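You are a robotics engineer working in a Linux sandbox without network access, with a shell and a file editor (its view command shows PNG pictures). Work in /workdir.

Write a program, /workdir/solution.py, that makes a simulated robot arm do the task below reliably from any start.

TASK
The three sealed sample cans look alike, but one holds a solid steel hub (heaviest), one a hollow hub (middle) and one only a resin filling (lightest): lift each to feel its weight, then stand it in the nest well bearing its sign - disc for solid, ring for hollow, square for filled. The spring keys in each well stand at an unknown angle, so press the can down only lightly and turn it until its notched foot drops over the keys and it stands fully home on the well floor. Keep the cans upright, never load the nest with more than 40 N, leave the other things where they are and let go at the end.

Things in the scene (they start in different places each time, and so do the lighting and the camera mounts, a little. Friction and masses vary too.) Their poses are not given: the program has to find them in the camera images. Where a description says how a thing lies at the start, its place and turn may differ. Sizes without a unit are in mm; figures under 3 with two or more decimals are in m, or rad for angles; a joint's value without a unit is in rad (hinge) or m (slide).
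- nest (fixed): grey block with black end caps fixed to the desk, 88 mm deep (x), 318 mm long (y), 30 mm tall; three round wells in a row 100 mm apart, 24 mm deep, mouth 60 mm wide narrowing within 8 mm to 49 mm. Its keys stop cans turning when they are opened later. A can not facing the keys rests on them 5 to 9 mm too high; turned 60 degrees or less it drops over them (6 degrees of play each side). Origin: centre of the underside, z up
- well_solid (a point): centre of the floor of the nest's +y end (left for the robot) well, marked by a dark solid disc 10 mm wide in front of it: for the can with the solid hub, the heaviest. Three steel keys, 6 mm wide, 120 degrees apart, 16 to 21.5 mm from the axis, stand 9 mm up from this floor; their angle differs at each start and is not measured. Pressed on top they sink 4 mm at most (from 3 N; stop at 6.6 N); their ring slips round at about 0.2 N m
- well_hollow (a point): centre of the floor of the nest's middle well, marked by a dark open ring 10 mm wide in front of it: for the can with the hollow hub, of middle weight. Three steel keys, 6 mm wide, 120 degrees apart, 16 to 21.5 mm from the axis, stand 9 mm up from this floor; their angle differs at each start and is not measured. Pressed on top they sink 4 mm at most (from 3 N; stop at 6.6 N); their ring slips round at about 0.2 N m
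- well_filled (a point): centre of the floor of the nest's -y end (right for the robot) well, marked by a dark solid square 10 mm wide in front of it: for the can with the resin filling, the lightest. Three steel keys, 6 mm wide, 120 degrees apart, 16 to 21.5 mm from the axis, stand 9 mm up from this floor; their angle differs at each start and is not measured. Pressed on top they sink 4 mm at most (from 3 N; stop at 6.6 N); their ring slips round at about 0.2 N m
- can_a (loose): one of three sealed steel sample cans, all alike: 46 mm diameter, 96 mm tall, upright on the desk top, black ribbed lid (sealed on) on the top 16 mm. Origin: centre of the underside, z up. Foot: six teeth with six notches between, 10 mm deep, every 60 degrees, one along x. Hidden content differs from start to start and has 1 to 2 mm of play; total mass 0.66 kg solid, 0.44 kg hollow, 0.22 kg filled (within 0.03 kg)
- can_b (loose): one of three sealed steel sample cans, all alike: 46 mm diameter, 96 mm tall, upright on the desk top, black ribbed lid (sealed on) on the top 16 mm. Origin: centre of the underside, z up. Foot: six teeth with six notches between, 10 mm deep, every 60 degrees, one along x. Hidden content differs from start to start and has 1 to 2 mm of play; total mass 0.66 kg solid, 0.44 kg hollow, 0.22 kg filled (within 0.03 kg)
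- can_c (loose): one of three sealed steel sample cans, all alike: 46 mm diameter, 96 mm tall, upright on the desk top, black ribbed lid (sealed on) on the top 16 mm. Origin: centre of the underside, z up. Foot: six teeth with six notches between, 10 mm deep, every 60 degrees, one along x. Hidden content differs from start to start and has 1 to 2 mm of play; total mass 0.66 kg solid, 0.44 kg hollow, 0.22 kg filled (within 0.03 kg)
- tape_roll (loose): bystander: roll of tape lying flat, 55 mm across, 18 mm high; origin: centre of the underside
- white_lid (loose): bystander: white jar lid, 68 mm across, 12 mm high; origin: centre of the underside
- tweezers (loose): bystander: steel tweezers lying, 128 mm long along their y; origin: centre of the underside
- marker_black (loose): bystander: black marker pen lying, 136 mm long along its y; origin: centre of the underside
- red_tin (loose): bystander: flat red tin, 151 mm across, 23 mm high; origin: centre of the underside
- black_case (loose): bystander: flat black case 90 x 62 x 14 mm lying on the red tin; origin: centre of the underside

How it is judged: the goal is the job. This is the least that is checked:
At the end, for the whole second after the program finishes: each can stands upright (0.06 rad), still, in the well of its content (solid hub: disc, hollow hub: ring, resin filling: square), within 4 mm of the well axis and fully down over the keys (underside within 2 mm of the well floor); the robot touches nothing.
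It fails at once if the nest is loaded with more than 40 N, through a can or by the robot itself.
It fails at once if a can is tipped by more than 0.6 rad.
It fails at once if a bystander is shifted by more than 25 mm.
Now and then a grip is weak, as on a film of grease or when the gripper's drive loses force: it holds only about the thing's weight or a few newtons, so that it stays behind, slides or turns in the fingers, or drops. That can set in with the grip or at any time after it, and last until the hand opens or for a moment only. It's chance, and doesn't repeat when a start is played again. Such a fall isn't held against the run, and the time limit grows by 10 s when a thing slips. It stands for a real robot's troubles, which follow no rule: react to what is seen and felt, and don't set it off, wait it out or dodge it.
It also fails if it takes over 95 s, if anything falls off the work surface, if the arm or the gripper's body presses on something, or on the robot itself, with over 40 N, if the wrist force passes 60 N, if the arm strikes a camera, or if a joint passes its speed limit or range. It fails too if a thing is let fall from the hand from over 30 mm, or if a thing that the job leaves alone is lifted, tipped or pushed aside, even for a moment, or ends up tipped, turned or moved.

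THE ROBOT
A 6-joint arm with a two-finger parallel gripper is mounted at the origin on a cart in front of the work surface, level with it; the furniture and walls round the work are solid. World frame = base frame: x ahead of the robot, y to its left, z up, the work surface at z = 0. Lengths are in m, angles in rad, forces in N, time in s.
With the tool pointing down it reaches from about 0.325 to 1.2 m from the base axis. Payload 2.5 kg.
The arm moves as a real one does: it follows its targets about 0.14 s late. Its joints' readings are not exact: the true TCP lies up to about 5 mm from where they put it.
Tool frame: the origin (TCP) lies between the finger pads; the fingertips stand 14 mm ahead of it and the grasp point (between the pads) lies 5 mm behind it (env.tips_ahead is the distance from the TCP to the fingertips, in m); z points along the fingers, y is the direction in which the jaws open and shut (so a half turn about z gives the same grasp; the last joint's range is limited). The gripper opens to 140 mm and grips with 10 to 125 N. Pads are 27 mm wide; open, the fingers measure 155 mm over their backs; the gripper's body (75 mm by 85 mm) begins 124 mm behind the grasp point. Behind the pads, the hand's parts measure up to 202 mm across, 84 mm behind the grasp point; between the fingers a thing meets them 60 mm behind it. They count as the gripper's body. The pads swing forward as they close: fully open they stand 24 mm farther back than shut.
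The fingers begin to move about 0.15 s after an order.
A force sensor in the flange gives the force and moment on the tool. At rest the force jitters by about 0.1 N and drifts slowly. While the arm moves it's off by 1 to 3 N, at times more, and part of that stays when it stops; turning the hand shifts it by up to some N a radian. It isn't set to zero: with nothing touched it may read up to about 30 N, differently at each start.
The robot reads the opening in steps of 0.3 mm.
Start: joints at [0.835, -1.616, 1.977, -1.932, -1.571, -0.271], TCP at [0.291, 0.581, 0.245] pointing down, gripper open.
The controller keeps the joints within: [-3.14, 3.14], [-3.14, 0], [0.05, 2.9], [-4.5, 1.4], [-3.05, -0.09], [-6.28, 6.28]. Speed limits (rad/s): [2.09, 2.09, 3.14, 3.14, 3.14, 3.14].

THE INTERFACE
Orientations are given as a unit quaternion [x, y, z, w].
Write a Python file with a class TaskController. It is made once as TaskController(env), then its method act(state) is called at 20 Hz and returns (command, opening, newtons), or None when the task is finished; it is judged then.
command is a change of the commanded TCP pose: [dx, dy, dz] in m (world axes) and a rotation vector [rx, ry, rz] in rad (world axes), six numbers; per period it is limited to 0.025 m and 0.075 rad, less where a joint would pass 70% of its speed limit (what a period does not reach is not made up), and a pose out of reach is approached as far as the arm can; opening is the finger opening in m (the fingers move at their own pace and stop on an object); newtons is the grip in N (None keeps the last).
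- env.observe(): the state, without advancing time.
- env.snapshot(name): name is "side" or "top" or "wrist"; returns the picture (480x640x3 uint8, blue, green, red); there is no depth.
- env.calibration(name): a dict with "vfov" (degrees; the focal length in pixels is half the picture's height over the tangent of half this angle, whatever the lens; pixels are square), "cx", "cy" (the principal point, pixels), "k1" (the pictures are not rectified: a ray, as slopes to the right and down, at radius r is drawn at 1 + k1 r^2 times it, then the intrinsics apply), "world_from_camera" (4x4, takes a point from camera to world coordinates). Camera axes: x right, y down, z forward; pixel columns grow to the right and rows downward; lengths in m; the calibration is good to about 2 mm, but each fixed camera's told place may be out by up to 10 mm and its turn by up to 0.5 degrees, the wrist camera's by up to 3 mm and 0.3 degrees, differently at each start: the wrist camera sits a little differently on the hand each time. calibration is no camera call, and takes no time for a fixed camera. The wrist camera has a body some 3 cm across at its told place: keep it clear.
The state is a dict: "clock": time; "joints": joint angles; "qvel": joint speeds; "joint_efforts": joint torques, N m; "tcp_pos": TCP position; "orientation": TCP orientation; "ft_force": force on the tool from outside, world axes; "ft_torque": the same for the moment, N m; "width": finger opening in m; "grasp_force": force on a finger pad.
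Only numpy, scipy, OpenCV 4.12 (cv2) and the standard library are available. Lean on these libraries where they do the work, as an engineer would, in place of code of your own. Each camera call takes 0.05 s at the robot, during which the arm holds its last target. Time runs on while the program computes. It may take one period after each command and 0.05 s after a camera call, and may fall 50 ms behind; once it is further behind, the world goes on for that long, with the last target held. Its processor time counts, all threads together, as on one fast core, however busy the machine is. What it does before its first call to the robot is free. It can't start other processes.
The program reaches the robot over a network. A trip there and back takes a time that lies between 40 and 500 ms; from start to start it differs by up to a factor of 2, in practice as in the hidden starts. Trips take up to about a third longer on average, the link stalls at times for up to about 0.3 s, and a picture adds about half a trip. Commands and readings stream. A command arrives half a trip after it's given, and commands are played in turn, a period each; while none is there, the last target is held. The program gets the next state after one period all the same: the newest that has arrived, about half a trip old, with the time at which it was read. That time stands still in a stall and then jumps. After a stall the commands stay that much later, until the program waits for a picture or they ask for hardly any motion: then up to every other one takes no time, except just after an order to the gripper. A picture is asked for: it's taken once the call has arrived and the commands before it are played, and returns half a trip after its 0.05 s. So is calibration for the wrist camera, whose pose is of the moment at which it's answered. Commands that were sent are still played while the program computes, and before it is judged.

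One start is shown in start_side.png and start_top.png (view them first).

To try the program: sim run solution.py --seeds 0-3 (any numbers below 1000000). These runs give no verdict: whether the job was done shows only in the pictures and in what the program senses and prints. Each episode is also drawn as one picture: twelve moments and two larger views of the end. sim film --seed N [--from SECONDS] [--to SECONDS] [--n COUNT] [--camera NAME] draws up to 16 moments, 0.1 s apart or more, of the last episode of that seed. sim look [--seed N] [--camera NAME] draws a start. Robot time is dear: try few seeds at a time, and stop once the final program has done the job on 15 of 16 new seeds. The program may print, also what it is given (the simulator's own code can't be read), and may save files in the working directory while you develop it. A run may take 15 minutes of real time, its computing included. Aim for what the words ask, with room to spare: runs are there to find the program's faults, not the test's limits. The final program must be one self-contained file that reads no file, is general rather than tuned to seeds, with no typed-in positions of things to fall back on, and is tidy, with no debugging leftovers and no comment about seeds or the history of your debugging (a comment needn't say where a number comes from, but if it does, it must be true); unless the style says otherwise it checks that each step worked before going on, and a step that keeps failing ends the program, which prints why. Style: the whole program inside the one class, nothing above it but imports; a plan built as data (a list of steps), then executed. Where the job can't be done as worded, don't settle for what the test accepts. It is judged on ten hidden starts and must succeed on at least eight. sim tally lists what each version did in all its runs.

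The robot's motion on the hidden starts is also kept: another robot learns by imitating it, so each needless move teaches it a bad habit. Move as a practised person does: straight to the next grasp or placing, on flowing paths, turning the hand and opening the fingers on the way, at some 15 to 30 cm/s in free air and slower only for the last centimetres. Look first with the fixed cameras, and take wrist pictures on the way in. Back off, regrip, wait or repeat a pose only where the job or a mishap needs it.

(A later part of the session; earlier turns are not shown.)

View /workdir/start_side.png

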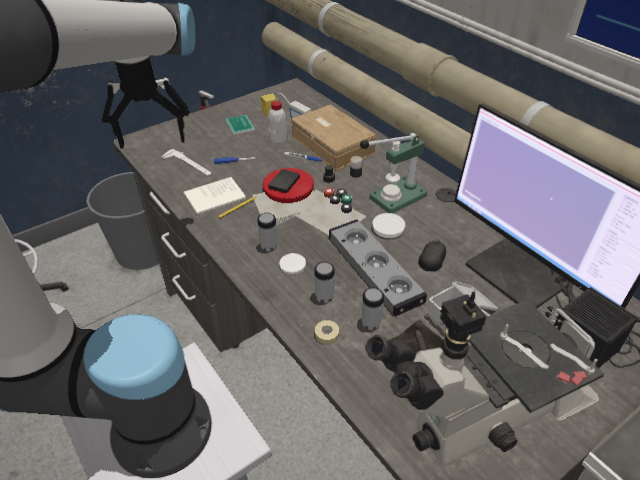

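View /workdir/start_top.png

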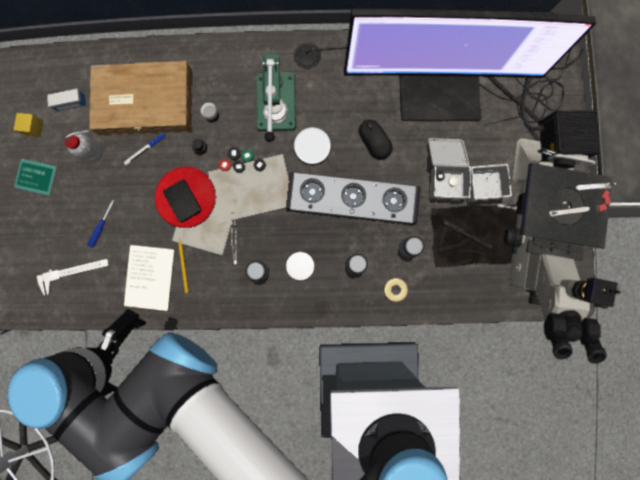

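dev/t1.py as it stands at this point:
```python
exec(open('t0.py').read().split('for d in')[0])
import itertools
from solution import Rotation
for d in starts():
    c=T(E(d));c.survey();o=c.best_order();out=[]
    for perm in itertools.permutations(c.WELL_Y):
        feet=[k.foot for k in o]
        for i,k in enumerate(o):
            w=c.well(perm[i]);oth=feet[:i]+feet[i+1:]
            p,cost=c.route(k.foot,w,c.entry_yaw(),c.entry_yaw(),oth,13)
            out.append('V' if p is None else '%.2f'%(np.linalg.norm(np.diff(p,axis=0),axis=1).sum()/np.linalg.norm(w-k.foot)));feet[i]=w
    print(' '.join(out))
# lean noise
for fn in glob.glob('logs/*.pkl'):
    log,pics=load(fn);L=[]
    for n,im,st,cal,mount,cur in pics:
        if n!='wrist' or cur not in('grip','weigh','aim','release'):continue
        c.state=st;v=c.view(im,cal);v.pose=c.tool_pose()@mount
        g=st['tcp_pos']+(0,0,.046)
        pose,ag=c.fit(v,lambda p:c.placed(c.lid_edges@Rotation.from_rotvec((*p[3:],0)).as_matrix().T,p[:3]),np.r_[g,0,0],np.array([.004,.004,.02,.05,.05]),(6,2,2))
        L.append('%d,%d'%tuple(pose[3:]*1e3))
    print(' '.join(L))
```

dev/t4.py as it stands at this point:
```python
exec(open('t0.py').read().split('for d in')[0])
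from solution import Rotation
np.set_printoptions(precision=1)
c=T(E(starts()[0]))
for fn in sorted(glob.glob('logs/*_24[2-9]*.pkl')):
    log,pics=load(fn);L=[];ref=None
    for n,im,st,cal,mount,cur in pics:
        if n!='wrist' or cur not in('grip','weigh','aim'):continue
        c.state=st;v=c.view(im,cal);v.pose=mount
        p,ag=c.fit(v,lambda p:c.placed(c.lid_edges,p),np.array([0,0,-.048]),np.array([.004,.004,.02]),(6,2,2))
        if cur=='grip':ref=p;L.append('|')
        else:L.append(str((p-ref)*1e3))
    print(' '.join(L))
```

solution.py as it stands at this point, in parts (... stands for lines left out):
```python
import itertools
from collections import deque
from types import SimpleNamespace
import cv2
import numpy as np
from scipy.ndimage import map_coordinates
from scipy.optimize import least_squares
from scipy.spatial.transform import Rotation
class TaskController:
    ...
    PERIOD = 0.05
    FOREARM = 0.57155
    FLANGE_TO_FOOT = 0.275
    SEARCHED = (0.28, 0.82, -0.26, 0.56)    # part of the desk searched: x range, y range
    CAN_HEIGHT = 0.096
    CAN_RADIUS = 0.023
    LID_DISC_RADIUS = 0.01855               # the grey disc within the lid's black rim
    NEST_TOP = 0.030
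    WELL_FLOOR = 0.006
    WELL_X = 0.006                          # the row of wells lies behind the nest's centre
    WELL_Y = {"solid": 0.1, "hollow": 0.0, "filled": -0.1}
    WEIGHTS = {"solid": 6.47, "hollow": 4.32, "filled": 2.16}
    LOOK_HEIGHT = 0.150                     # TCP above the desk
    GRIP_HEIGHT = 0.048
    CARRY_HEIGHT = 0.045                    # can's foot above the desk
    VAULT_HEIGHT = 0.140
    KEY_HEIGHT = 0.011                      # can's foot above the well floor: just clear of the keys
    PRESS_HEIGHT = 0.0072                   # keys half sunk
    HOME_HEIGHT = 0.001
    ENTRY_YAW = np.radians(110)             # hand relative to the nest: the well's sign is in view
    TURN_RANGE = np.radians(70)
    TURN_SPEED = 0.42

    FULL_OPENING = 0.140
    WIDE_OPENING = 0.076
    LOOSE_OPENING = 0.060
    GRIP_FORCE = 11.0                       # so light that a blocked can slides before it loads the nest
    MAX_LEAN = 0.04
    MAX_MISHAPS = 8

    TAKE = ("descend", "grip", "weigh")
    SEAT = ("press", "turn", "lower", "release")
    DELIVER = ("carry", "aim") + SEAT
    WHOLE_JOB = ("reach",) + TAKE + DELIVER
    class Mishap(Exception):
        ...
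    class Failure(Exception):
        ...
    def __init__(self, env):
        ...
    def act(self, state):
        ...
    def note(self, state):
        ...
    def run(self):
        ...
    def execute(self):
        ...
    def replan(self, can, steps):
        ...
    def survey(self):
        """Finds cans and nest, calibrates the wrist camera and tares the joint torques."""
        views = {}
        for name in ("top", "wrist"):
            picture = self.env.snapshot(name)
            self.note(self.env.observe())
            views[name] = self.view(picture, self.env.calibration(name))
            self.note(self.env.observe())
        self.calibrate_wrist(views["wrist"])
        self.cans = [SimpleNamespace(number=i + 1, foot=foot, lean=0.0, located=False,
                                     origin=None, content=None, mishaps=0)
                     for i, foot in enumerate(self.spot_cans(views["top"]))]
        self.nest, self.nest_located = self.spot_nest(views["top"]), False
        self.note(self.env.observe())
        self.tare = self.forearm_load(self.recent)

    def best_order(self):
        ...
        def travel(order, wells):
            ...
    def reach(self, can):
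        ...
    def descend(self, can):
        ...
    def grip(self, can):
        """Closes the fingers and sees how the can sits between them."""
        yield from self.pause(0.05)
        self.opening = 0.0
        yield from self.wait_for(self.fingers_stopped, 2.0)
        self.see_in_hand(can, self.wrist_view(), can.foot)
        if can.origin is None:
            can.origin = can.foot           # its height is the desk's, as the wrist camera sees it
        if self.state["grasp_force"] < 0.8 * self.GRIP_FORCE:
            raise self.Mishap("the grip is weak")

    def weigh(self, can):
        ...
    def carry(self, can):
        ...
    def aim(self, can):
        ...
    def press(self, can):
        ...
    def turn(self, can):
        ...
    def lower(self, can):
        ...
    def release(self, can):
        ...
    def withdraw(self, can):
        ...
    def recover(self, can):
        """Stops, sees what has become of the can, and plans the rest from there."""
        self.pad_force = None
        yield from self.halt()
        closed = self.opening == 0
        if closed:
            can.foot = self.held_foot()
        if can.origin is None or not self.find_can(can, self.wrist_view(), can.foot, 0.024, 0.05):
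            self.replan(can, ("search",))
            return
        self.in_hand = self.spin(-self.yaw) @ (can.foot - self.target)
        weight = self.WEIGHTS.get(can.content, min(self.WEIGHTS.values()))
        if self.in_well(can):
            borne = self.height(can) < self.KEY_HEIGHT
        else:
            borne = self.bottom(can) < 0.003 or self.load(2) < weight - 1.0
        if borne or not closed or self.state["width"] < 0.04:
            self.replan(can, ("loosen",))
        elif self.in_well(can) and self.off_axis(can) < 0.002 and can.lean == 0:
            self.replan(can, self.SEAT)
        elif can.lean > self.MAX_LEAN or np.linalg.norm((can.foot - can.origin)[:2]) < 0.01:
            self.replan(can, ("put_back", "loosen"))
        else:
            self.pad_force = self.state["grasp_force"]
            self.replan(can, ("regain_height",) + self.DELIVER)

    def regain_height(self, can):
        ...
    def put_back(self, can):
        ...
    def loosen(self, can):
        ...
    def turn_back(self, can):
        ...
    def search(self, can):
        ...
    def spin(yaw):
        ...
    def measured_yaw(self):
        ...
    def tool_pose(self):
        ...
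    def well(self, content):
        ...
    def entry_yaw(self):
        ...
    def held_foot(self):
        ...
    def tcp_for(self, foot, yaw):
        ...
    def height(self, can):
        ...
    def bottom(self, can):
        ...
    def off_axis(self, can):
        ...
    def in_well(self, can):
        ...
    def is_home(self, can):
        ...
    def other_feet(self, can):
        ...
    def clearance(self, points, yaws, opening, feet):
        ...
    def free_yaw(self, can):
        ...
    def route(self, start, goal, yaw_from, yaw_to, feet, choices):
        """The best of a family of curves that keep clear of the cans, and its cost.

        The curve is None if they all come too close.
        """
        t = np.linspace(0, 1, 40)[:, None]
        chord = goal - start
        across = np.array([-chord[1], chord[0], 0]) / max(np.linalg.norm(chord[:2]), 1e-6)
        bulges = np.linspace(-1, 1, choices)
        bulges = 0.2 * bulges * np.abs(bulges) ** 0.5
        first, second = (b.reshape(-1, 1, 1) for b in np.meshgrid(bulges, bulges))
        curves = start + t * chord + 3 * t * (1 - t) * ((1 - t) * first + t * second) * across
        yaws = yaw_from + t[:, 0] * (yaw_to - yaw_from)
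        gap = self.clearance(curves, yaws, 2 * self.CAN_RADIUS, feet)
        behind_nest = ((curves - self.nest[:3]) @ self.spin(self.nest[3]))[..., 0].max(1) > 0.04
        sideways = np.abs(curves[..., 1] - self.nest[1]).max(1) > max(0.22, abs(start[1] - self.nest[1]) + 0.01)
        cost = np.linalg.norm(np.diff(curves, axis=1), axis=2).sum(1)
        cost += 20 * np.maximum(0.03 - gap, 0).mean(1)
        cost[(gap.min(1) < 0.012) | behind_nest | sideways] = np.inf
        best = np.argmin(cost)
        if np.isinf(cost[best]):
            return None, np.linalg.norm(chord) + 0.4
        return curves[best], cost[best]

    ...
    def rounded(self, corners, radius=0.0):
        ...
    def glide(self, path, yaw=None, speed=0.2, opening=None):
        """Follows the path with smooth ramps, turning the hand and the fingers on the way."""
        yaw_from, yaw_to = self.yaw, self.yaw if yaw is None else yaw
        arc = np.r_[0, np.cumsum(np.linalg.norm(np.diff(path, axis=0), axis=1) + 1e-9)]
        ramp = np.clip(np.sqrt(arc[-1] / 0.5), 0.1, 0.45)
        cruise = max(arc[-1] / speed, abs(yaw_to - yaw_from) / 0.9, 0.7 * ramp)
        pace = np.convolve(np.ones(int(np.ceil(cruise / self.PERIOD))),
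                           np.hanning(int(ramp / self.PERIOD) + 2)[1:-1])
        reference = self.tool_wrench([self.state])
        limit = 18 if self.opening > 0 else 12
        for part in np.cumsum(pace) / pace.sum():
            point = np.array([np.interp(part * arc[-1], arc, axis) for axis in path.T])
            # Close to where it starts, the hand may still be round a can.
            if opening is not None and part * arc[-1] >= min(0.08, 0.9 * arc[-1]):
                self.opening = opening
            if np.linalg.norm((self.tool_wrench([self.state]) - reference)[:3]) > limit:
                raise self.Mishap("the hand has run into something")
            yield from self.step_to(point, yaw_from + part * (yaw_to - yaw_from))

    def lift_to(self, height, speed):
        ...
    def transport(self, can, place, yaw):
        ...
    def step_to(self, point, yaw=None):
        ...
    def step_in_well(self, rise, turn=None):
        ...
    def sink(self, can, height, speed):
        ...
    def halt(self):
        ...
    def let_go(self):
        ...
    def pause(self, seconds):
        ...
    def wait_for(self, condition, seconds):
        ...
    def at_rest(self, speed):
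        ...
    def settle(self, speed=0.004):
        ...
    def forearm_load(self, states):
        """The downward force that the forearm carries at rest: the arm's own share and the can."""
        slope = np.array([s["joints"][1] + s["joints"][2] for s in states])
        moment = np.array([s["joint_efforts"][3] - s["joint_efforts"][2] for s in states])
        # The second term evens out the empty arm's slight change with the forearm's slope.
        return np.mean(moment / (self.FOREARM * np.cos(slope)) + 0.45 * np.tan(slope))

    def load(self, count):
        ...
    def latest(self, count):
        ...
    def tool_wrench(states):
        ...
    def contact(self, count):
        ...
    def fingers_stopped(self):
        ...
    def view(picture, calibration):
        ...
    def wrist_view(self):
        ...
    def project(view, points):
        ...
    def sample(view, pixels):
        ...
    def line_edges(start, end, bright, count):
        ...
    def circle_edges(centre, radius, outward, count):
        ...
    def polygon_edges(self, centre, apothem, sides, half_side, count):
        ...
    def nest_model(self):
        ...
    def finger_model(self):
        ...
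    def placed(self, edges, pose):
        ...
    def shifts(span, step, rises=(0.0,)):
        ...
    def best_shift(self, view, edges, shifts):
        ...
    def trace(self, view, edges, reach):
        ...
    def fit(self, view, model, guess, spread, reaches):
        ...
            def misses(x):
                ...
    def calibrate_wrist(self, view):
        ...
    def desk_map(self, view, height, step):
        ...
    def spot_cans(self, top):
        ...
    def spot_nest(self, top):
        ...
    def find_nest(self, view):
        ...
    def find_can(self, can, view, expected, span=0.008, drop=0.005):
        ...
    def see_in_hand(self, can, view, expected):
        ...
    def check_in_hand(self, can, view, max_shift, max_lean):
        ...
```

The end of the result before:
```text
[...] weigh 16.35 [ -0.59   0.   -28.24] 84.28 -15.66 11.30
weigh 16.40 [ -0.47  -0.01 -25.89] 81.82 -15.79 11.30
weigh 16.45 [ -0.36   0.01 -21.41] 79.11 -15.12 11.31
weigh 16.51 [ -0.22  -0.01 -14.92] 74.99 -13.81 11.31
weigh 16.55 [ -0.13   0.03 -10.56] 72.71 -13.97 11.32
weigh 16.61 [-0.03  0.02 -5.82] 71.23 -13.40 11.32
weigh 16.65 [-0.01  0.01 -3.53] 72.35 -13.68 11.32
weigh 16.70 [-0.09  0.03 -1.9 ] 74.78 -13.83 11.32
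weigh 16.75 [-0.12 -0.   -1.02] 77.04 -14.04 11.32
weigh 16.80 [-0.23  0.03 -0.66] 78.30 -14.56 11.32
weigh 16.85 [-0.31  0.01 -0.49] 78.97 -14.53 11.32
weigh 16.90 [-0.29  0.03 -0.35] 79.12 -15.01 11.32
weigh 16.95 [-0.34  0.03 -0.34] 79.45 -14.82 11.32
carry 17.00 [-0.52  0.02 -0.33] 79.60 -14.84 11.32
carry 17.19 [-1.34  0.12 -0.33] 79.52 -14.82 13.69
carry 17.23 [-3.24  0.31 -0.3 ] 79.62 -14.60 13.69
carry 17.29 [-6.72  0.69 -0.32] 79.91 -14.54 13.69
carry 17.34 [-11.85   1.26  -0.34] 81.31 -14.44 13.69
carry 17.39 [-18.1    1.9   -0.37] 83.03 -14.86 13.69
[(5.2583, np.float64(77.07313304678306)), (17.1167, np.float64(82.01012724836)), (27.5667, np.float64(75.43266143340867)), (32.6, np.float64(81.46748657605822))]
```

```bash
cd /workdir; python3 - <<'E'
s=open('solution.py').read()
def rep(a,b):
    global s
    assert s.count(a)==1,(s.count(a),a)
    s=s.replace(a,b)
rep("return np.mean(moment /","return np.median(moment /")
rep('''            if np.linalg.norm((self.tool_wrench([self.state]) - reference)[:3]) > limit:
''','''            push = self.tool_wrench([self.state]) - reference
            # A downward change is no collision: it is the can's weight coming off the desk.
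            if np.linalg.norm((push[0], push[1], min(push[2], 0))) > limit:
''')
rep('''        if can.origin is None:
            can.origin = can.foot           # its height is the desk's, as the wrist camera sees it
''','''        if can.origin is None:
            can.origin = can.foot           # its height is the desk's, as the wrist camera sees it
''')
rep("    GRIP_FORCE = 11.0                       # so light that a blocked can slides before it loads the nest","    GRIP_FORCE = 11.0                       # a blocked can slides before it overloads the nest")
rep('''"""Finds cans and nest,''','''"""Finds the cans and the nest,''')
open('solution.py','w').write(s)
E
sed -n '470,$p' solution.py; awk 'length>110' solution.py | wc -l; python3 -m pyflakes solution.py 2>&1 | head
```

```text
        else:
            path = feet + np.linspace(self.target - start, self.tcp_for(goal, yaw) - goal, len(feet))
        yield from self.glide(path, yaw, 0.18)

    def step_to(self, point, yaw=None):
        """One period's command."""
        if self.pad_force is not None and abs(self.state["grasp_force"] - self.pad_force) > 0.2:
            raise self.Mishap("the pads feel a slip")
        yaw = self.yaw if yaw is None else yaw
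        command = np.r_[point - self.target, 0, 0, yaw - self.yaw]
        self.target, self.yaw = np.array(point), yaw
        yield command

    def step_in_well(self, rise, turn=None):
        """One period's command that gives way to the well's wall and, unless turning, to the keys."""
        contact = self.contact(1)
        side = np.linalg.norm(contact.side)
        if contact.press > 14 or side > 12:
            raise self.Mishap("the can jams")
        foot = self.held_foot() + (0, 0, rise)
        if side > 3:
            foot[:2] += 0.0001 * contact.side / side
        if turn is None:
            turn = 0.006 * np.sign(contact.twist) if abs(contact.twist) > 0.11 else 0.0
        yield from self.step_to(self.tcp_for(foot, self.yaw + turn), self.yaw + turn)

    def sink(self, can, height, speed):
        """Takes the foot to this height above the well floor, slowing towards it."""
        while abs(left := height - self.height(can)) > 1e-6:
            if self.height(can) < self.KEY_HEIGHT:
                self.pad_force = None       # the keys change it too
            stride = min(speed, 0.003 + 4 * abs(left)) * self.PERIOD
            yield from self.step_in_well(np.clip(left, -stride, stride))

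    def halt(self):
        """Takes back the motion that the arm has not made yet."""
        for point in np.linspace(self.target, self.state["tcp_pos"], 5)[1:]:
            yield from self.step_to(point)
        yield from self.settle()

    def let_go(self):
        self.pad_force = None
        self.opening = self.LOOSE_OPENING
        if not (yield from self.wait_for(lambda: self.state["width"] > self.LOOSE_OPENING - 0.004, 2.0)):
            raise self.Failure("the fingers do not open")

    def pause(self, seconds):
        for _ in range(round(seconds / self.PERIOD)):
            yield from self.step_to(self.target)

    def wait_for(self, condition, seconds):
        for _ in range(round(seconds / self.PERIOD)):
            if condition():
                return True
            yield from self.step_to(self.target)
        return False

    def at_rest(self, speed):
        """Whether the arm has arrived, but for its sag, and moves no faster than this."""
        before, now = self.recent[-2], self.recent[-1]
        moved = np.linalg.norm(now["tcp_pos"] - before["tcp_pos"])
        return (np.linalg.norm(now["tcp_pos"] - self.target) < 0.0012 + 0.05 * speed
                and moved < speed * (now["clock"] - before["clock"])
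                and abs(self.measured_yaw() - self.yaw) < 0.01)

    def settle(self, speed=0.004):
        yield from self.wait_for(lambda: self.at_rest(speed), 1.5)

    # ------------------------------------------------------------------ touch

    def forearm_load(self, states):
        """The downward force that the forearm carries at rest: the arm's own share and the can."""
        slope = np.array([s["joints"][1] + s["joints"][2] for s in states])
        moment = np.array([s["joint_efforts"][3] - s["joint_efforts"][2] for s in states])
        # The second term evens out the empty arm's slight change with the forearm's slope.
        return np.median(moment / (self.FOREARM * np.cos(slope)) + 0.45 * np.tan(slope))

    def load(self, count):
        """The weight that hangs in the resting hand, from the latest states."""
        return self.forearm_load(self.latest(count)) - self.tare

    def latest(self, count):
        return list(self.recent)[-count:]

    @staticmethod
    def tool_wrench(states):
        """Mean force and moment in tool axes, in which the sensor's offset is nearly constant."""
        return np.mean([Rotation.from_quat(s["orientation"]).inv()
                        .apply([s["ft_force"], s["ft_torque"]]).ravel() for s in states], axis=0)

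    def contact(self, count):
        """The well's push on the can: upward, about its axis, and sideways as told by the moment."""
        wrench = self.tool_wrench(self.latest(count)) - self.hanging
        moment = self.tool_pose()[:3, :3] @ wrench[3:]
        return SimpleNamespace(press=-wrench[2], twist=moment[2],
                               side=np.array([-moment[1], moment[0]]) / self.FLANGE_TO_FOOT)

    def fingers_stopped(self):
        return all(state["grasp_force"] > 1 and state["width"] < self.state["width"] + 0.0004
                   for state in self.latest(2))

    # ------------------------------------------------------------------ sight

    @staticmethod
    def view(picture, calibration):
        return SimpleNamespace(
            grey=cv2.cvtColor(picture, cv2.COLOR_BGR2GRAY).astype(np.float32),
            focal=picture.shape[0] / 2 / np.tan(np.radians(calibration["vfov"]) / 2),
            centre=np.array([calibration["cx"], calibration["cy"]]), k1=calibration["k1"],
            pose=np.array(calibration["world_from_camera"]), calibration=calibration)

    def wrist_view(self):
        view = self.view(self.env.snapshot("wrist"), self.wrist_lens)
        self.note(self.env.observe())
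        view.pose = self.tool_pose() @ self.wrist_mount
        return view

    @staticmethod
    def project(view, points):
        local = (points - view.pose[:3, 3]) @ view.pose[:3, :3]
        slopes = local[..., :2] / local[..., 2:]
        return view.centre + view.focal * slopes * (1 + view.k1 * (slopes ** 2).sum(-1, keepdims=True))

    @staticmethod
    def sample(view, pixels):
        return map_coordinates(view.grey, (pixels[..., 1], pixels[..., 0]), order=1, cval=np.nan)

    # An edge model is an array of samples, each a point, the direction towards
    # the brighter side, and the direction along the edge.

    @staticmethod
    def line_edges(start, end, bright, count):
        along = np.subtract(end, start) / np.linalg.norm(np.subtract(end, start))
        return np.array([(point, bright, along) for point in np.linspace(start, end, count)])

    @staticmethod
    def circle_edges(centre, radius, outward, count):
        return np.array([(centre + radius * np.array([np.cos(a), np.sin(a), 0]),
                          (outward * np.cos(a), outward * np.sin(a), 0), (-np.sin(a), np.cos(a), 0))
                         for a in np.arange(count) * 2 * np.pi / count])

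    def polygon_edges(self, centre, apothem, sides, half_side, count):
        """Of a dark regular polygon with a side facing x."""
        return np.vstack([self.line_edges(point - half_side * along, point + half_side * along, out, count)
                          for point, out, along in self.circle_edges(centre, apothem, 1, sides)])

    def nest_model(self):
        """The top face's outline, the wells' mouths and centre bosses, and the signs."""
        top, sign_x, parts = self.NEST_TOP, -0.0325, []
        for side in (-1, 1):
            x, y = side * 0.0441, side * 0.1481
            parts.append(self.line_edges((x, -0.145, top), (x, 0.145, top), (-side, 0, 0), 50))
            parts.append(self.line_edges((-0.04, y, top), (0.04, y, top), (0, -side, 0), 16))
        for y in self.WELL_Y.values():
            parts.append(self.polygon_edges((self.WELL_X, y, top), 0.03, 12, 0.005, 3))
            parts.append(self.circle_edges((self.WELL_X, y, 0.0085), 0.0079, -1, 12))
        parts.append(self.circle_edges((sign_x, self.WELL_Y["solid"], top), 0.0051, 1, 16))
        parts.append(self.circle_edges((sign_x, self.WELL_Y["hollow"], top), 0.0058, 1, 16))
        parts.append(self.polygon_edges((sign_x, self.WELL_Y["filled"], top), 0.0051, 4, 0.003, 4))
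        return np.vstack(parts)

    def finger_model(self):
        """The outline of the fully open fingertips as the wrist camera sees it, in tool axes."""
        near, far, tip, inner, outer, parts = 0.0137, -0.0123, -0.0123, 0.070, 0.0765, []
        for side in (-1, 1):
            y, back = side * inner, side * outer
            parts += [
                self.line_edges((far + 0.002, y, tip), (near - 0.002, y, tip), (0, -side, 0), 12),
                self.line_edges((near, y + side * 0.0015, tip), (near, back - side * 0.0015, tip), (1, 0, 0), 5),
                self.line_edges((near, back, tip - 0.004), (near, back, tip - 0.03), (1, 0, 0), 12),
                self.line_edges((far, y, tip - 0.004), (far, y, tip - 0.03), (-1, 0, 0), 12)]
        return np.vstack(parts)

    def placed(self, edges, pose):
        """The model shifted by pose[:3] and turned by the yaw pose[3], if there is one."""
        edges = edges @ self.spin(pose[3]).T if len(pose) > 3 else edges.copy()
        edges[:, 0] += pose[:3]
        return edges

    @staticmethod
    def shifts(span, step, rises=(0.0,)):
        line = np.arange(-span, span + step / 2, step)
        return np.stack(np.meshgrid(line, line, rises), -1).reshape(-1, 3)

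    def best_shift(self, view, edges, shifts):
        """The one of the shifts at which the picture's contrast best suits the model."""
        bright, dark = (self.sample(view, self.project(view, shifts[:, None] + edges[:, 0] + side * edges[:, 1]))
                        for side in (0.0014, -0.0014))
        return shifts[np.argmax(np.nansum(np.tanh(8 * np.log((bright + 15) / (dark + 15))), axis=1))]

    def trace(self, view, edges, reach):
        """The picture's edge next to each sample: pixel, normal, and whether one was found."""
        points, bright, along = edges.transpose(1, 0, 2)
        pixels = self.project(view, points)
        normals = (self.project(view, points + 1e-4 * along) - pixels)[:, ::-1] * (1, -1)
        facing = (normals * (self.project(view, points + 1e-4 * bright) - pixels)).sum(1)
        normals *= (np.sign(facing) / np.linalg.norm(normals, axis=1))[:, None]
        offsets = np.arange(-reach - 1, reach + 1.01, 0.5)
        profiles = self.sample(view, pixels[:, None] + offsets[:, None] * normals[:, None])
        slopes = np.nan_to_num(profiles[:, 2:] - profiles[:, :-2])
        peak = slopes[:, 1:-1].argmax(1) + 1
        left, middle, right = (slopes[np.arange(len(edges)), peak + k] for k in (-1, 0, 1))
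        offset = offsets[peak + 1] + 0.25 * (left - right) / np.minimum(left - 2 * middle + right, -1e-6)
        found = np.isfinite(profiles).all(1) & (middle > 3) & (middle >= np.maximum(left, right))
        return pixels + offset[:, None] * normals, normals, found

    def fit(self, view, model, guess, spread, reaches):
        """Fits model(parameters) to the picture; gives the parameters and which samples agree."""
        scaled = np.zeros(len(guess))
        for reach in reaches:
            pixels, normals, found = self.trace(view, model(guess + scaled * spread), reach)

            def misses(x):
                points = model(guess + x * spread)[:, 0]
                return ((self.project(view, points) - pixels) * normals).sum(1)

            scaled = least_squares(lambda x: np.r_[misses(x)[found], 0.3 * x], scaled,
                                   loss="cauchy", f_scale=reach / 5, ftol=1e-3, max_nfev=8).x
        return guess + scaled * spread, found & (np.abs(misses(scaled)) < 0.8)

    def calibrate_wrist(self, view):
        """Corrects the wrist camera's told place on the hand by where it sees the fingers."""
        self.wrist_lens = view.calibration
        view.pose = np.linalg.inv(self.tool_pose()) @ view.pose
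        fingers = self.finger_model()
        error, agree = self.fit(view, lambda pose: self.placed(fingers, pose), np.zeros(4),
                                np.array([0.002, 0.002, 0.002, 0.003]), (10, 4, 2))
        correction = np.eye(4)
        if agree.mean() > 0.5:
            correction[:3, :3], correction[:3, 3] = self.spin(error[3]), error[:3]
        self.wrist_mount = np.linalg.inv(correction) @ view.pose

    def desk_map(self, view, height, step):
        """Log brightness on a level plane, with x along the rows and y along the columns."""
        x_min, x_max, y_min, y_max = self.SEARCHED
        grid = np.stack(np.meshgrid(np.arange(x_min, x_max, step), np.arange(y_min, y_max, step),
                                    [height], indexing="ij"), -1)[:, :, 0]
        return np.log(np.nan_to_num(self.sample(view, self.project(view, grid))) + 15), grid

    def spot_cans(self, top):
        """The feet of the three cans, whose lids are even, bright discs in dark rims."""
        step = 0.002
        level, grid = self.desk_map(top, self.CAN_HEIGHT, step)
        disc, rim = (np.array([cv2.warpAffine(level, np.c_[np.eye(2), point[:2] / step], level.shape[::-1],
                                              borderMode=cv2.BORDER_REPLICATE)
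                               for point in self.circle_edges((0, 0, 0), radius, 1, 12)[:, 0]])
                     for radius in (0.014, 0.021))
        score = np.sort(disc - rim, axis=0)[:4].mean(0) - 0.5 * np.abs(disc - level).mean(0)
        feet = []
        for _ in range(3):
            best = np.unravel_index(score.argmax(), score.shape)
            if score[best] < 0.1:
                raise self.Failure(f"only {len(feet)} cans are seen")
            feet.append(np.r_[grid[best][:2], 0.0])
            score[np.linalg.norm(grid - grid[best], axis=-1) < 0.04] = 0
        return feet

    def spot_nest(self, top):
        """The nest's pose (x, y, z, yaw) from the top picture."""
        step, matches = 0.003, []
        level, grid = self.desk_map(top, self.NEST_TOP, step)
        patch = step * np.stack(np.meshgrid(np.arange(-30, 31), np.arange(-60, 61), [0], indexing="ij"), -1)[:, :, 0]
        for yaw in np.arange(-0.5, 0.51, 0.04):
            x, y, _ = (patch @ self.spin(yaw)).transpose(2, 0, 1)
            template = (np.abs(x) < 0.044) * np.select([np.abs(y) < 0.149, np.abs(y) < 0.159], [1.0, -1.0])
            from_well = np.min([np.hypot(x - self.WELL_X, y - well_y) for well_y in self.WELL_Y.values()], axis=0)
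            template = np.select([from_well < 0.008, from_well < 0.03], [1.5, 0.0], template)
            match = cv2.matchTemplate(level, template.astype(np.float32), cv2.TM_CCOEFF_NORMED)
            _, quality, _, (column, row) = cv2.minMaxLoc(match)
            matches.append((quality, *grid[row + 30, column + 60, :2], 0.0, yaw))
        quality, *guess = max(matches)
        if quality < 0.35:
            raise self.Failure("the nest is not seen")
        return self.fit(top, lambda pose: self.placed(self.nest_edges, pose), np.array(guess),
                        np.array([0.004, 0.004, 1e-5, 0.03]), (2, 1.5))[0]

    def find_nest(self, view):
        """Refines the nest's pose if the wrist picture shows enough of it."""
        guess = self.nest.copy()
        guess[:3] += self.best_shift(view, self.placed(self.nest_edges, guess), self.shifts(0.012, 0.0015))
        pose, agree = self.fit(view, lambda pose: self.placed(self.nest_edges, pose), guess,
                               np.array([0.002, 0.002, 0.001, 0.01]), (4, 2, 2))
        across, lengthwise = (self.nest_edges[agree, 1, :2] ** 2).sum(0)
        if across < 25 or lengthwise < 12:
            return False
        self.nest, self.nest_located = pose, True
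        return True

    def find_can(self, can, view, expected, span=0.008, drop=0.005):
        """Measures the can's foot and lean by its lid, if that is seen near where it should be."""
        up = np.array([0.0, 0.0, self.CAN_HEIGHT])
        shifts = self.shifts(span, 0.002, np.arange(-drop, 0.0051, 0.005))
        for other in self.other_feet(can):
            shifts = shifts[np.linalg.norm((expected + shifts - other)[:, :2], axis=1) > 0.035]
        if len(shifts) == 0:
            return False
        guess = expected + up + self.best_shift(view, self.placed(self.lid_edges[::2], expected + up), shifts)
        pose, agree = self.fit(
            view, lambda p: self.placed(self.lid_edges @ Rotation.from_rotvec((*p[3:], 0)).as_matrix().T, p[:3]),
            np.r_[guess, 0, 0], np.array([0.004, 0.004, 0.02, 0.05, 0.05]), (6, 2, 2))
        lean = np.linalg.norm(pose[3:])
        if lean > self.MAX_LEAN:
            foot = pose[:3] - Rotation.from_rotvec((*pose[3:], 0)).apply(up)
        else:
            # So slight a lean is mostly noise, and taking the lid as level gives the better height.
            lid, agree = self.fit(view, lambda p: self.placed(self.lid_edges, p), pose[:3],
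                                  np.array([0.004, 0.004, 0.02]), (2,))
            foot, lean = lid - up, 0.0
        if agree.mean() < 0.65:
            return False
        can.foot, can.lean = foot, lean
        return True

    def see_in_hand(self, can, view, expected):
        if self.state["width"] < 0.04 or not self.find_can(can, view, expected):
            raise self.Mishap("the can is not in the hand as it should be")
        self.in_hand = self.spin(-self.yaw) @ (can.foot - self.target)

    def check_in_hand(self, can, view, max_shift, max_lean):
        """Sees that the hanging can has stayed put, and from then on watches the pads."""
        expected = self.held_foot()
        self.see_in_hand(can, view, expected)
        if np.linalg.norm(can.foot - expected) > max_shift or can.lean > max_lean:
            raise self.Mishap("the can has moved in the fingers")
        self.pad_force = self.state["grasp_force"]
6
```

```bash
cd /workdir; python3 - <<'E'
s=open('solution.py').read()
def rep(a,b):
    global s
    assert s.count(a)==1,(s.count(a),a)
    s=s.replace(a,b)
def between(a,b,new):
    global s
    i=s.index(a);j=s.index(b,i);s=s[:i]+new+s[j:]
rep("            self.replan(can, self.SEAT)\n",'            self.replan(can, ("aim",) + self.SEAT)\n')
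between("        behind_nest =","        cost = np.linalg.norm(np.diff",'''        # The curve keeps to the strip of desk between the cans and the nest, which has nothing tall.
        depth, side, _ = ((curves - self.nest[:3]) @ self.spin(self.nest[3])).transpose(2, 0, 1)
        astray = ((depth.max(1) > 0.04) | (depth.min(1) < depth[0, [0, -1]].min() - 0.03)
                  | (np.abs(side).max(1) > max(0.21, *np.abs(side[0, [0, -1]])) + 0.01))
''')
rep("| behind_nest | sideways]","| astray]")
rep('''            y, back = side * inner, side * outer
''','''            y, back, margin = side * inner, side * outer, side * 0.0015
''')
rep("(near, y + side * 0.0015, tip), (near, back - side * 0.0015, tip)","(near, y + margin, tip), (near, back - margin, tip)")
rep('''        bright, dark = (self.sample(view, self.project(view, shifts[:, None] + edges[:, 0] + side * edges[:, 1]))
''','''        points = shifts[:, None] + edges[:, 0]
        bright, dark = (self.sample(view, self.project(view, points + side * edges[:, 1]))
''')
rep('''        patch = step * np.stack(np.meshgrid(np.arange(-30, 31), np.arange(-60, 61), [0], indexing="ij"), -1)[:, :, 0]
''','''        patch = step * np.mgrid[-30:31, -60:61, 0:1][..., 0].transpose(1, 2, 0)
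''')
rep("np.min([np.hypot(x - self.WELL_X, y - well_y) for well_y in self.WELL_Y.values()], axis=0)","np.min([np.hypot(x - self.WELL_X, y - at) for at in self.WELL_Y.values()], axis=0)")
between("        guess = expected + up + self.best_shift","        lean = np.linalg.norm(pose[3:])",'''        guess = expected + up
        guess += self.best_shift(view, self.placed(self.lid_edges[::2], guess), shifts)

        def leaning_lid(pose):
            return self.placed(self.lid_edges @ Rotation.from_rotvec((*pose[3:], 0)).as_matrix().T, pose[:3])

        pose, agree = self.fit(view, leaning_lid, np.r_[guess, 0, 0],
                               np.array([0.004, 0.004, 0.02, 0.05, 0.05]), (6, 2, 2))
''')
open('solution.py','w').write(s)
E
awk 'length>110' solution.py; cd dev; python3 t1.py 2>/dev/null| head -12 | grep -c V; cat > t6.py <<'E'
exec(open('t0.py').read().split('for d in')[0])
c=T(E(starts()[0]));c.survey();A=[];F=[]
for fn in sorted(glob.glob('logs/*_24[2-9]*.pkl')):
    log,pics=load(fn);a=[]
    for n,im,st,cal,mount,cur in pics:
        if n!='wrist' or cur not in('grip','aim','release'):continue
        v=c.view(im,cal);v.pose=mount
        p,ag=c.fit(v,lambda p:c.placed(c.lid_edges,p),np.array([0,0,-.048]),np.array([.004,.004,.02]),(6,2,2));a.append(ag.mean())
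    A.append(min(a))
print(np.array(A))
for d in starts():
    c=T(E(d));v=c.view(d['wrist'],d['wristc']);v.pose=np.linalg.inv(c.tool_pose())@v.pose;f=c.finger_model()
    F.append(c.fit(v,lambda p:c.placed(f,p),np.zeros(4),np.array([.002,.002,.002,.003]),(10,4,2))[1].mean())
print(np.array(F))
E
python3 t6.py; cd ..; sim run solution.py --seeds 100-107 | grep -v -E "drawn|printed"
```

```text
0
[1.    1.    0.979 1.    1.    0.938 1.    1.    0.958 0.979 1.    0.979 1.    1.    1.    1.   ]
[1.    1.    1.    1.    1.    1.    1.    1.    1.    1.    0.988 1.   ]
seed 100: ran (34.84 s, 0.12 s of it while the program computed)
  peaks (forces smoothed over 0.04 s; joint_speed as a share of its limit): {'wrist_N': 7.55, 'joint_speed': 0.37}
    Can 1 weighs 0.439 kg: hollow
    Can 2 weighs 0.208 kg: filled
    Can 3 weighs 0.640 kg: solid
    Done: all three cans stand home in their wells.
seed 101: ran (37.26 s, 0.1 s of it while the program computed)
  peaks (forces smoothed over 0.04 s; joint_speed as a share of its limit): {'wrist_N': 7.95, 'joint_speed': 0.38}
    Can 3 weighs 0.665 kg: solid
    Can 1 weighs 0.200 kg: filled
    Can 2 weighs 0.424 kg: hollow
    Done: all three cans stand home in their wells.
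seed 102: ran (38.23 s, 0.16 s of it while the program computed)
  peaks (forces smoothed over 0.04 s; joint_speed as a share of its limit): {'wrist_N': 7.94, 'joint_speed': 0.38}
    4.8 s, can 2, weigh: the can is not in the hand as it should be
    7.8 s, can 2, weigh: the can is not in the hand as it should be
    Can 2 weighs 0.428 kg: hollow
    Can 1 weighs 0.680 kg: solid
    Can 3 weighs 0.211 kg: filled
    Done: all three cans stand home in their wells.
seed 103: ran (33.64 s, 0.12 s of it while the program computed)
  peaks (forces smoothed over 0.04 s; joint_speed as a share of its limit): {'wrist_N': 7.54, 'joint_speed': 0.37}
    Can 1 weighs 0.438 kg: hollow
    Can 3 weighs 0.215 kg: filled
    Can 2 weighs 0.649 kg: solid
    Done: all three cans stand home in their wells.
seed 104: ran (43.2 s, 0.22 s of it while the program computed)
  peaks (forces smoothed over 0.04 s; joint_speed as a share of its limit): {'wrist_N': 7.62, 'joint_speed': 0.4}
    Can 1 weighs 0.203 kg: filled
    17.9 s, can 2, weigh: the can is not in the hand as it should be
    21.2 s, can 2, weigh: the can has moved in the fingers
    Can 2 weighs 0.413 kg: hollow
    Can 3 weighs 0.624 kg: solid
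    Done: all three cans stand home in their wells.
seed 105: ran (38.1 s, 0.15 s of it while the program computed)
  peaks (forces smoothed over 0.04 s; joint_speed as a share of its limit): {'wrist_N': 7.69, 'joint_speed': 0.4}
    4.9 s, can 3, weigh: the can has moved in the fingers
    Can 3 weighs 0.210 kg: filled
    Can 1 weighs 0.433 kg: hollow
    Can 2 weighs 0.636 kg: solid
    Done: all three cans stand home in their wells.
seed 106: ran (33.64 s, 0.09 s of it while the program computed)
  peaks (forces smoothed over 0.04 s; joint_speed as a share of its limit): {'wrist_N': 7.59, 'joint_speed': 0.36}
    Can 2 weighs 0.630 kg: solid
    Can 3 weighs 0.452 kg: hollow
    Can 1 weighs 0.210 kg: filled
    Done: all three cans stand home in their wells.
seed 107: ran (36.54 s, 0.12 s of it while the program computed)
  peaks (forces smoothed over 0.04 s; joint_speed as a share of its limit): {'wrist_N': 7.51, 'joint_speed': 0.41}
    Can 3 weighs 0.418 kg: hollow
    Can 2 weighs 0.215 kg: filled
    25.7 s, can 1, weigh: the can is not in the hand as it should be
    Can 1 weighs 0.632 kg: solid
    Done: all three cans stand home in their wells.
8 run
```

```bash
cd /workdir; sim run solution.py --seeds 108-115 | grep -v -E "drawn|printed"; sim tally | tail -15; python3 - <<'E'
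import cv2,glob,numpy as np
L=[]
for s in range(100,116):
    im=cv2.imread(sorted(glob.glob('pics/film_*_%d.png'%s))[-1]);L.append(cv2.resize(im[675:,:600],(480,360),interpolation=cv2.INTER_AREA))
cv2.imwrite('dev/v.png',(255*(np.vstack([np.hstack(L[i:i+4]) for i in range(0,16,4)])/255.)**.7).astype('u1'))
E
sim film --seed 104 --from 14 --to 43.2 --n 4 --camera side
```

View /workdir/dev/v.png

```text
seed 108: ran (40.73 s, 0.12 s of it while the program computed)
  peaks (forces smoothed over 0.04 s; joint_speed as a share of its limit): {'wrist_N': 7.48, 'joint_speed': 0.35}
    5.1 s, can 3, weigh: the can has moved in the fingers
    Can 3 weighs 0.199 kg: filled
    Can 1 weighs 0.415 kg: hollow
    Can 2 weighs 0.629 kg: solid
    Done: all three cans stand home in their wells.
seed 109: ran (36.23 s, 0.11 s of it while the program computed)
  peaks (forces smoothed over 0.04 s; joint_speed as a share of its limit): {'wrist_N': 7.69, 'joint_speed': 0.33}
    Can 3 weighs 0.650 kg: solid
    14.2 s, can 1, weigh: the can has moved in the fingers
    Can 1 weighs 0.200 kg: filled
    Can 2 weighs 0.432 kg: hollow
    Done: all three cans stand home in their wells.
seed 110: ran (40.16 s, 0.12 s of it while the program computed)
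  peaks (forces smoothed over 0.04 s; joint_speed as a share of its limit): {'wrist_N': 7.44, 'joint_speed': 0.41}
    Can 1 weighs 0.450 kg: hollow
    Can 3 weighs 0.612 kg: solid
    28.3 s, can 2, weigh: the can is not in the hand as it should be
    Can 2 weighs 0.195 kg: filled
    Done: all three cans stand home in their wells.
seed 111: ran (34.16 s, 0.12 s of it while the program computed)
  peaks (forces smoothed over 0.04 s; joint_speed as a share of its limit): {'wrist_N': 7.82, 'joint_speed': 0.42}
    Can 1 weighs 0.649 kg: solid
    Can 3 weighs 0.426 kg: hollow
    Can 2 weighs 0.202 kg: filled
    Done: all three cans stand home in their wells.
seed 112: ran (33.96 s, 0.11 s of it while the program computed)
  peaks (forces smoothed over 0.04 s; joint_speed as a share of its limit): {'wrist_N': 7.61, 'joint_speed': 0.36}
    Can 2 weighs 0.404 kg: hollow
    Can 1 weighs 0.205 kg: filled
    Can 3 weighs 0.631 kg: solid
    Done: all three cans stand home in their wells.
seed 113: ran (32.07 s, 0.11 s of it while the program computed)
  peaks (forces smoothed over 0.04 s; joint_speed as a share of its limit): {'wrist_N': 7.85, 'joint_speed': 0.4}
    Can 1 weighs 0.664 kg: solid
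    Can 3 weighs 0.432 kg: hollow
    Can 2 weighs 0.214 kg: filled
    Done: all three cans stand home in their wells.
seed 114: ran (42.95 s, 0.16 s of it while the program computed)
  peaks (forces smoothed over 0.04 s; joint_speed as a share of its limit): {'wrist_N': 7.77, 'joint_speed': 0.39}
    5.5 s, can 3, weigh: the can has moved in the fingers
    Can 3 weighs 0.208 kg: filled
    21.4 s, can 2, weigh: the can is not in the hand as it should be
    Can 2 weighs 0.426 kg: hollow
    Can 1 weighs 0.647 kg: solid
    Done: all three cans stand home in their wells.
seed 115: ran (38.73 s, 0.11 s of it while the program computed)
  peaks (forces smoothed over 0.04 s; joint_speed as a share of its limit): {'wrist_N': 7.5, 'joint_speed': 0.42}
    Can 3 weighs 0.441 kg: hollow
    16.2 s, can 1, weigh: the can has moved in the fingers
    Can 1 weighs 0.204 kg: filled
    Can 2 weighs 0.637 kg: solid
    Done: all three cans stand home in their wells.
8 run
versions 1-1: 12 runs
version 2, dev/p1.py: 1 runs, on seeds 0; peak wrist force 64 N, highest fall 0 mm, largest shift of a thing to be left alone 0 mm
version 3, dev/p1.py: 2 runs, on seeds 0; peak wrist force 28 N, highest fall 3 mm, largest shift of a thing to be left alone 0 mm
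version 4, dev/logged.py: 2 runs, on seeds 0-1; peak wrist force 14 N, highest fall 0 mm, largest shift of a thing to be left alone 0 mm
version 5, dev/mu.py: 3 runs, on seeds 2-4; peak wrist force 51 N, highest fall 0 mm, largest shift of a thing to be left alone 0 mm
version 6, dev/mu.py: 3 runs, on seeds 2-4; peak wrist force 36 N, highest fall 0 mm, largest shift of a thing to be left alone 0 mm
version 7, dev/mu.py: 1 runs, on seeds 3; peak wrist force 44 N, highest fall 0 mm, largest shift of a thing to be left alone 0 mm
version 8, dev/logged.py: 6 runs, on seeds 2-7; peak wrist force 10 N, highest fall 0 mm, largest shift of a thing to be left alone 0 mm
version 9, dev/injected.py: 1 runs, on seeds 8; peak wrist force 7 N, highest fall 4 mm, largest shift of a thing to be left alone 0 mm
version 10, dev/injected.py: 1 runs, on seeds 9; peak wrist force 15 N, highest fall 33 mm, largest shift of a thing to be left alone 0 mm
version 11, dev/injected.py: 2 runs, on seeds 10-11; peak wrist force 25 N, highest fall 30 mm, largest shift of a thing to be left alone 0 mm
version 12, dev/logged.py: 6 runs, on seeds 20-25; peak wrist force 10 N, highest fall 0 mm, largest shift of a thing to be left alone 0 mm
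version 13, solution.py as it stands: 16 runs, on seeds 100-115; peak wrist force 8 N, highest fall 1 mm, largest shift of a thing to be left alone 0 mm
picture: /workdir/pics/part_0_104.png
```

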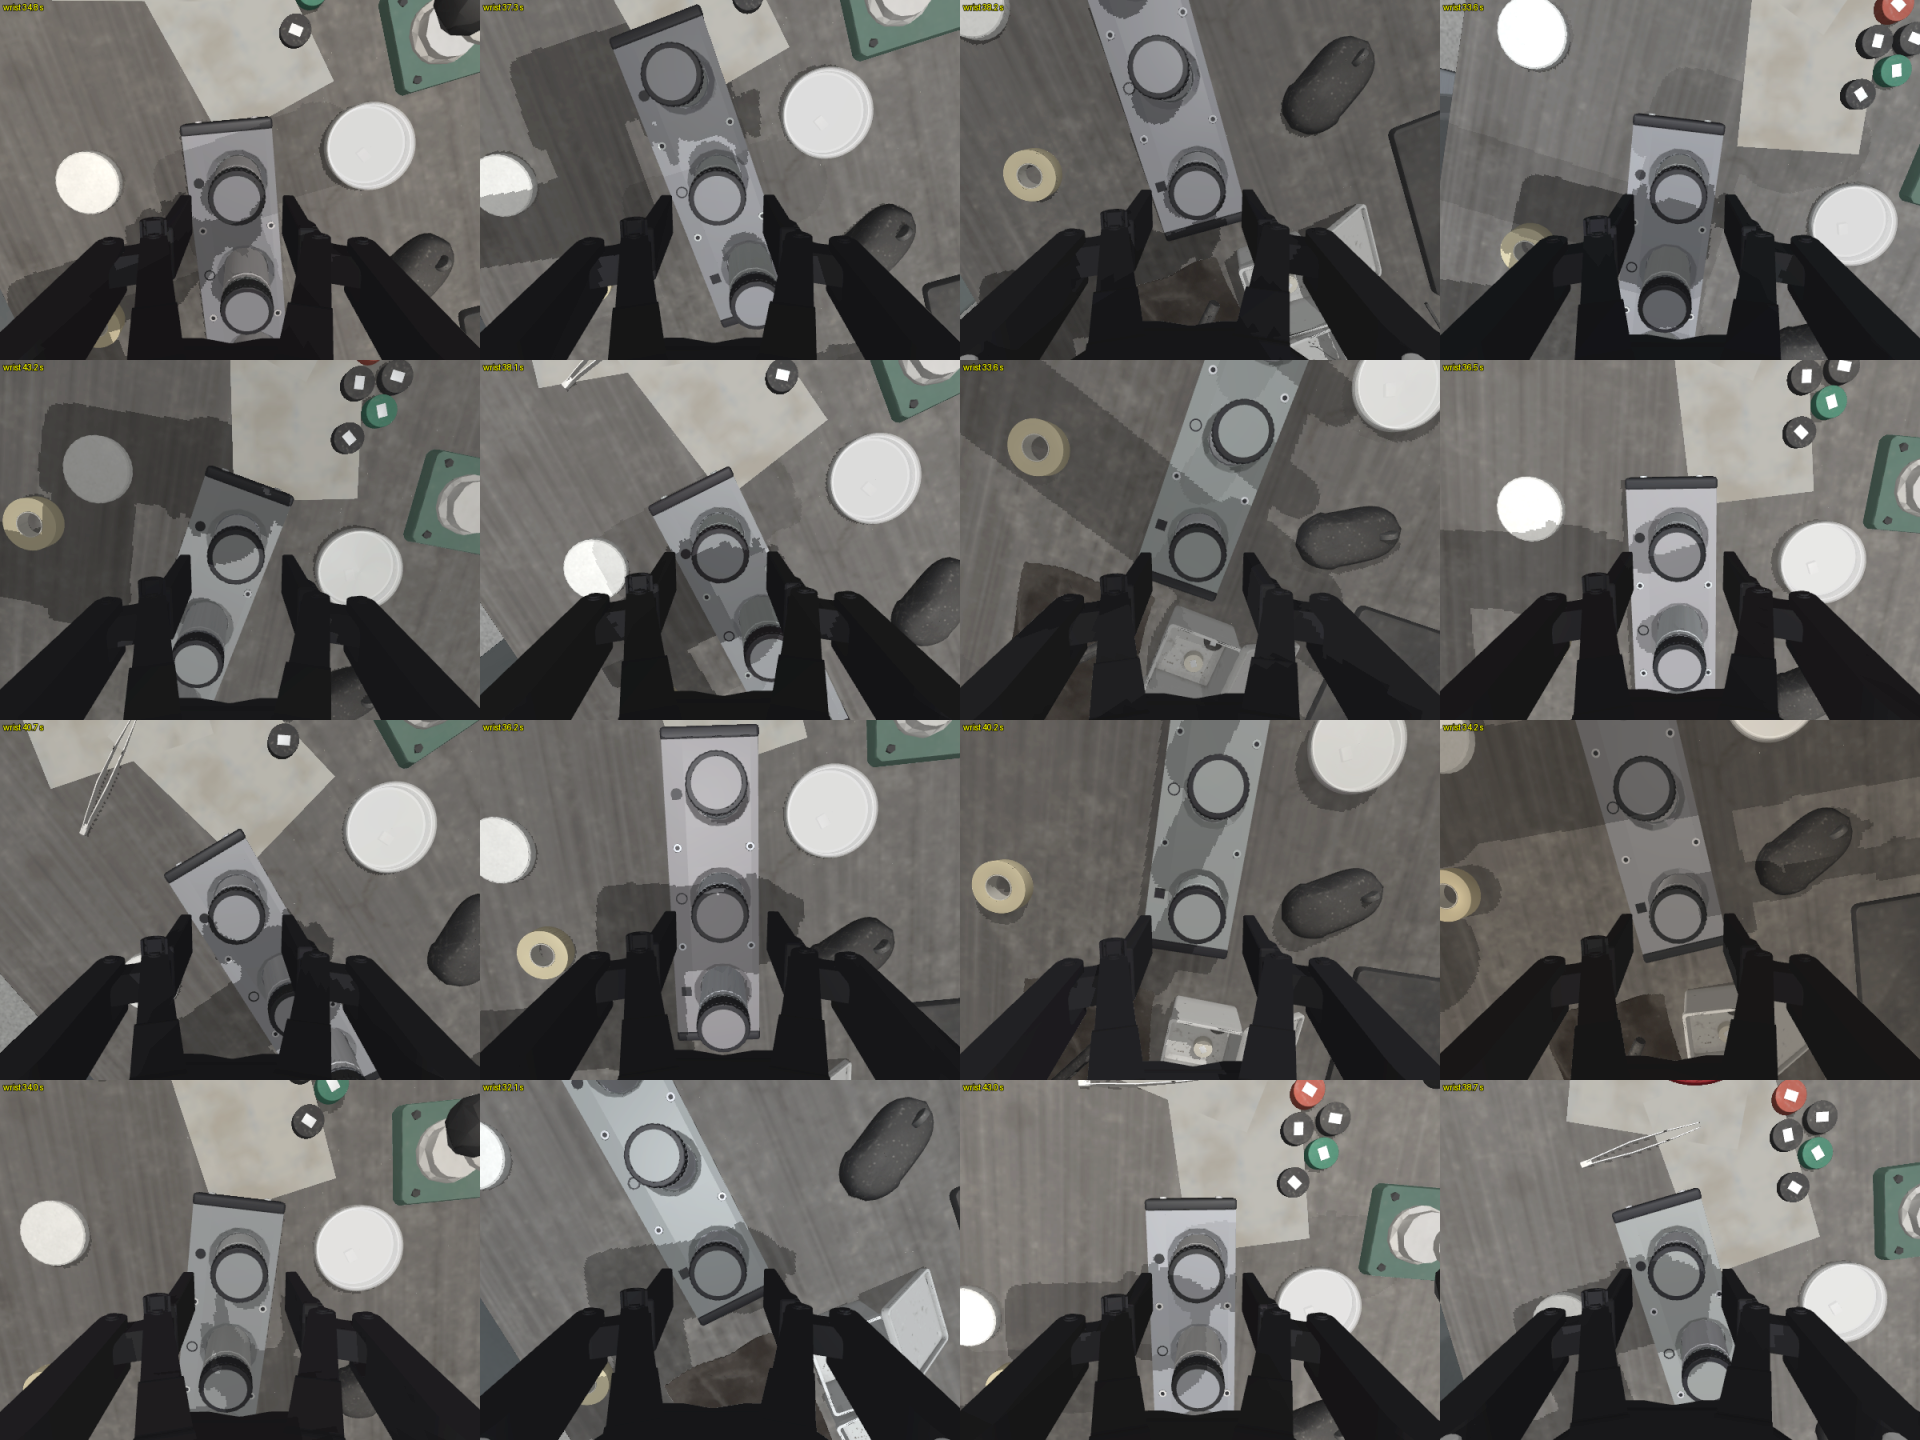

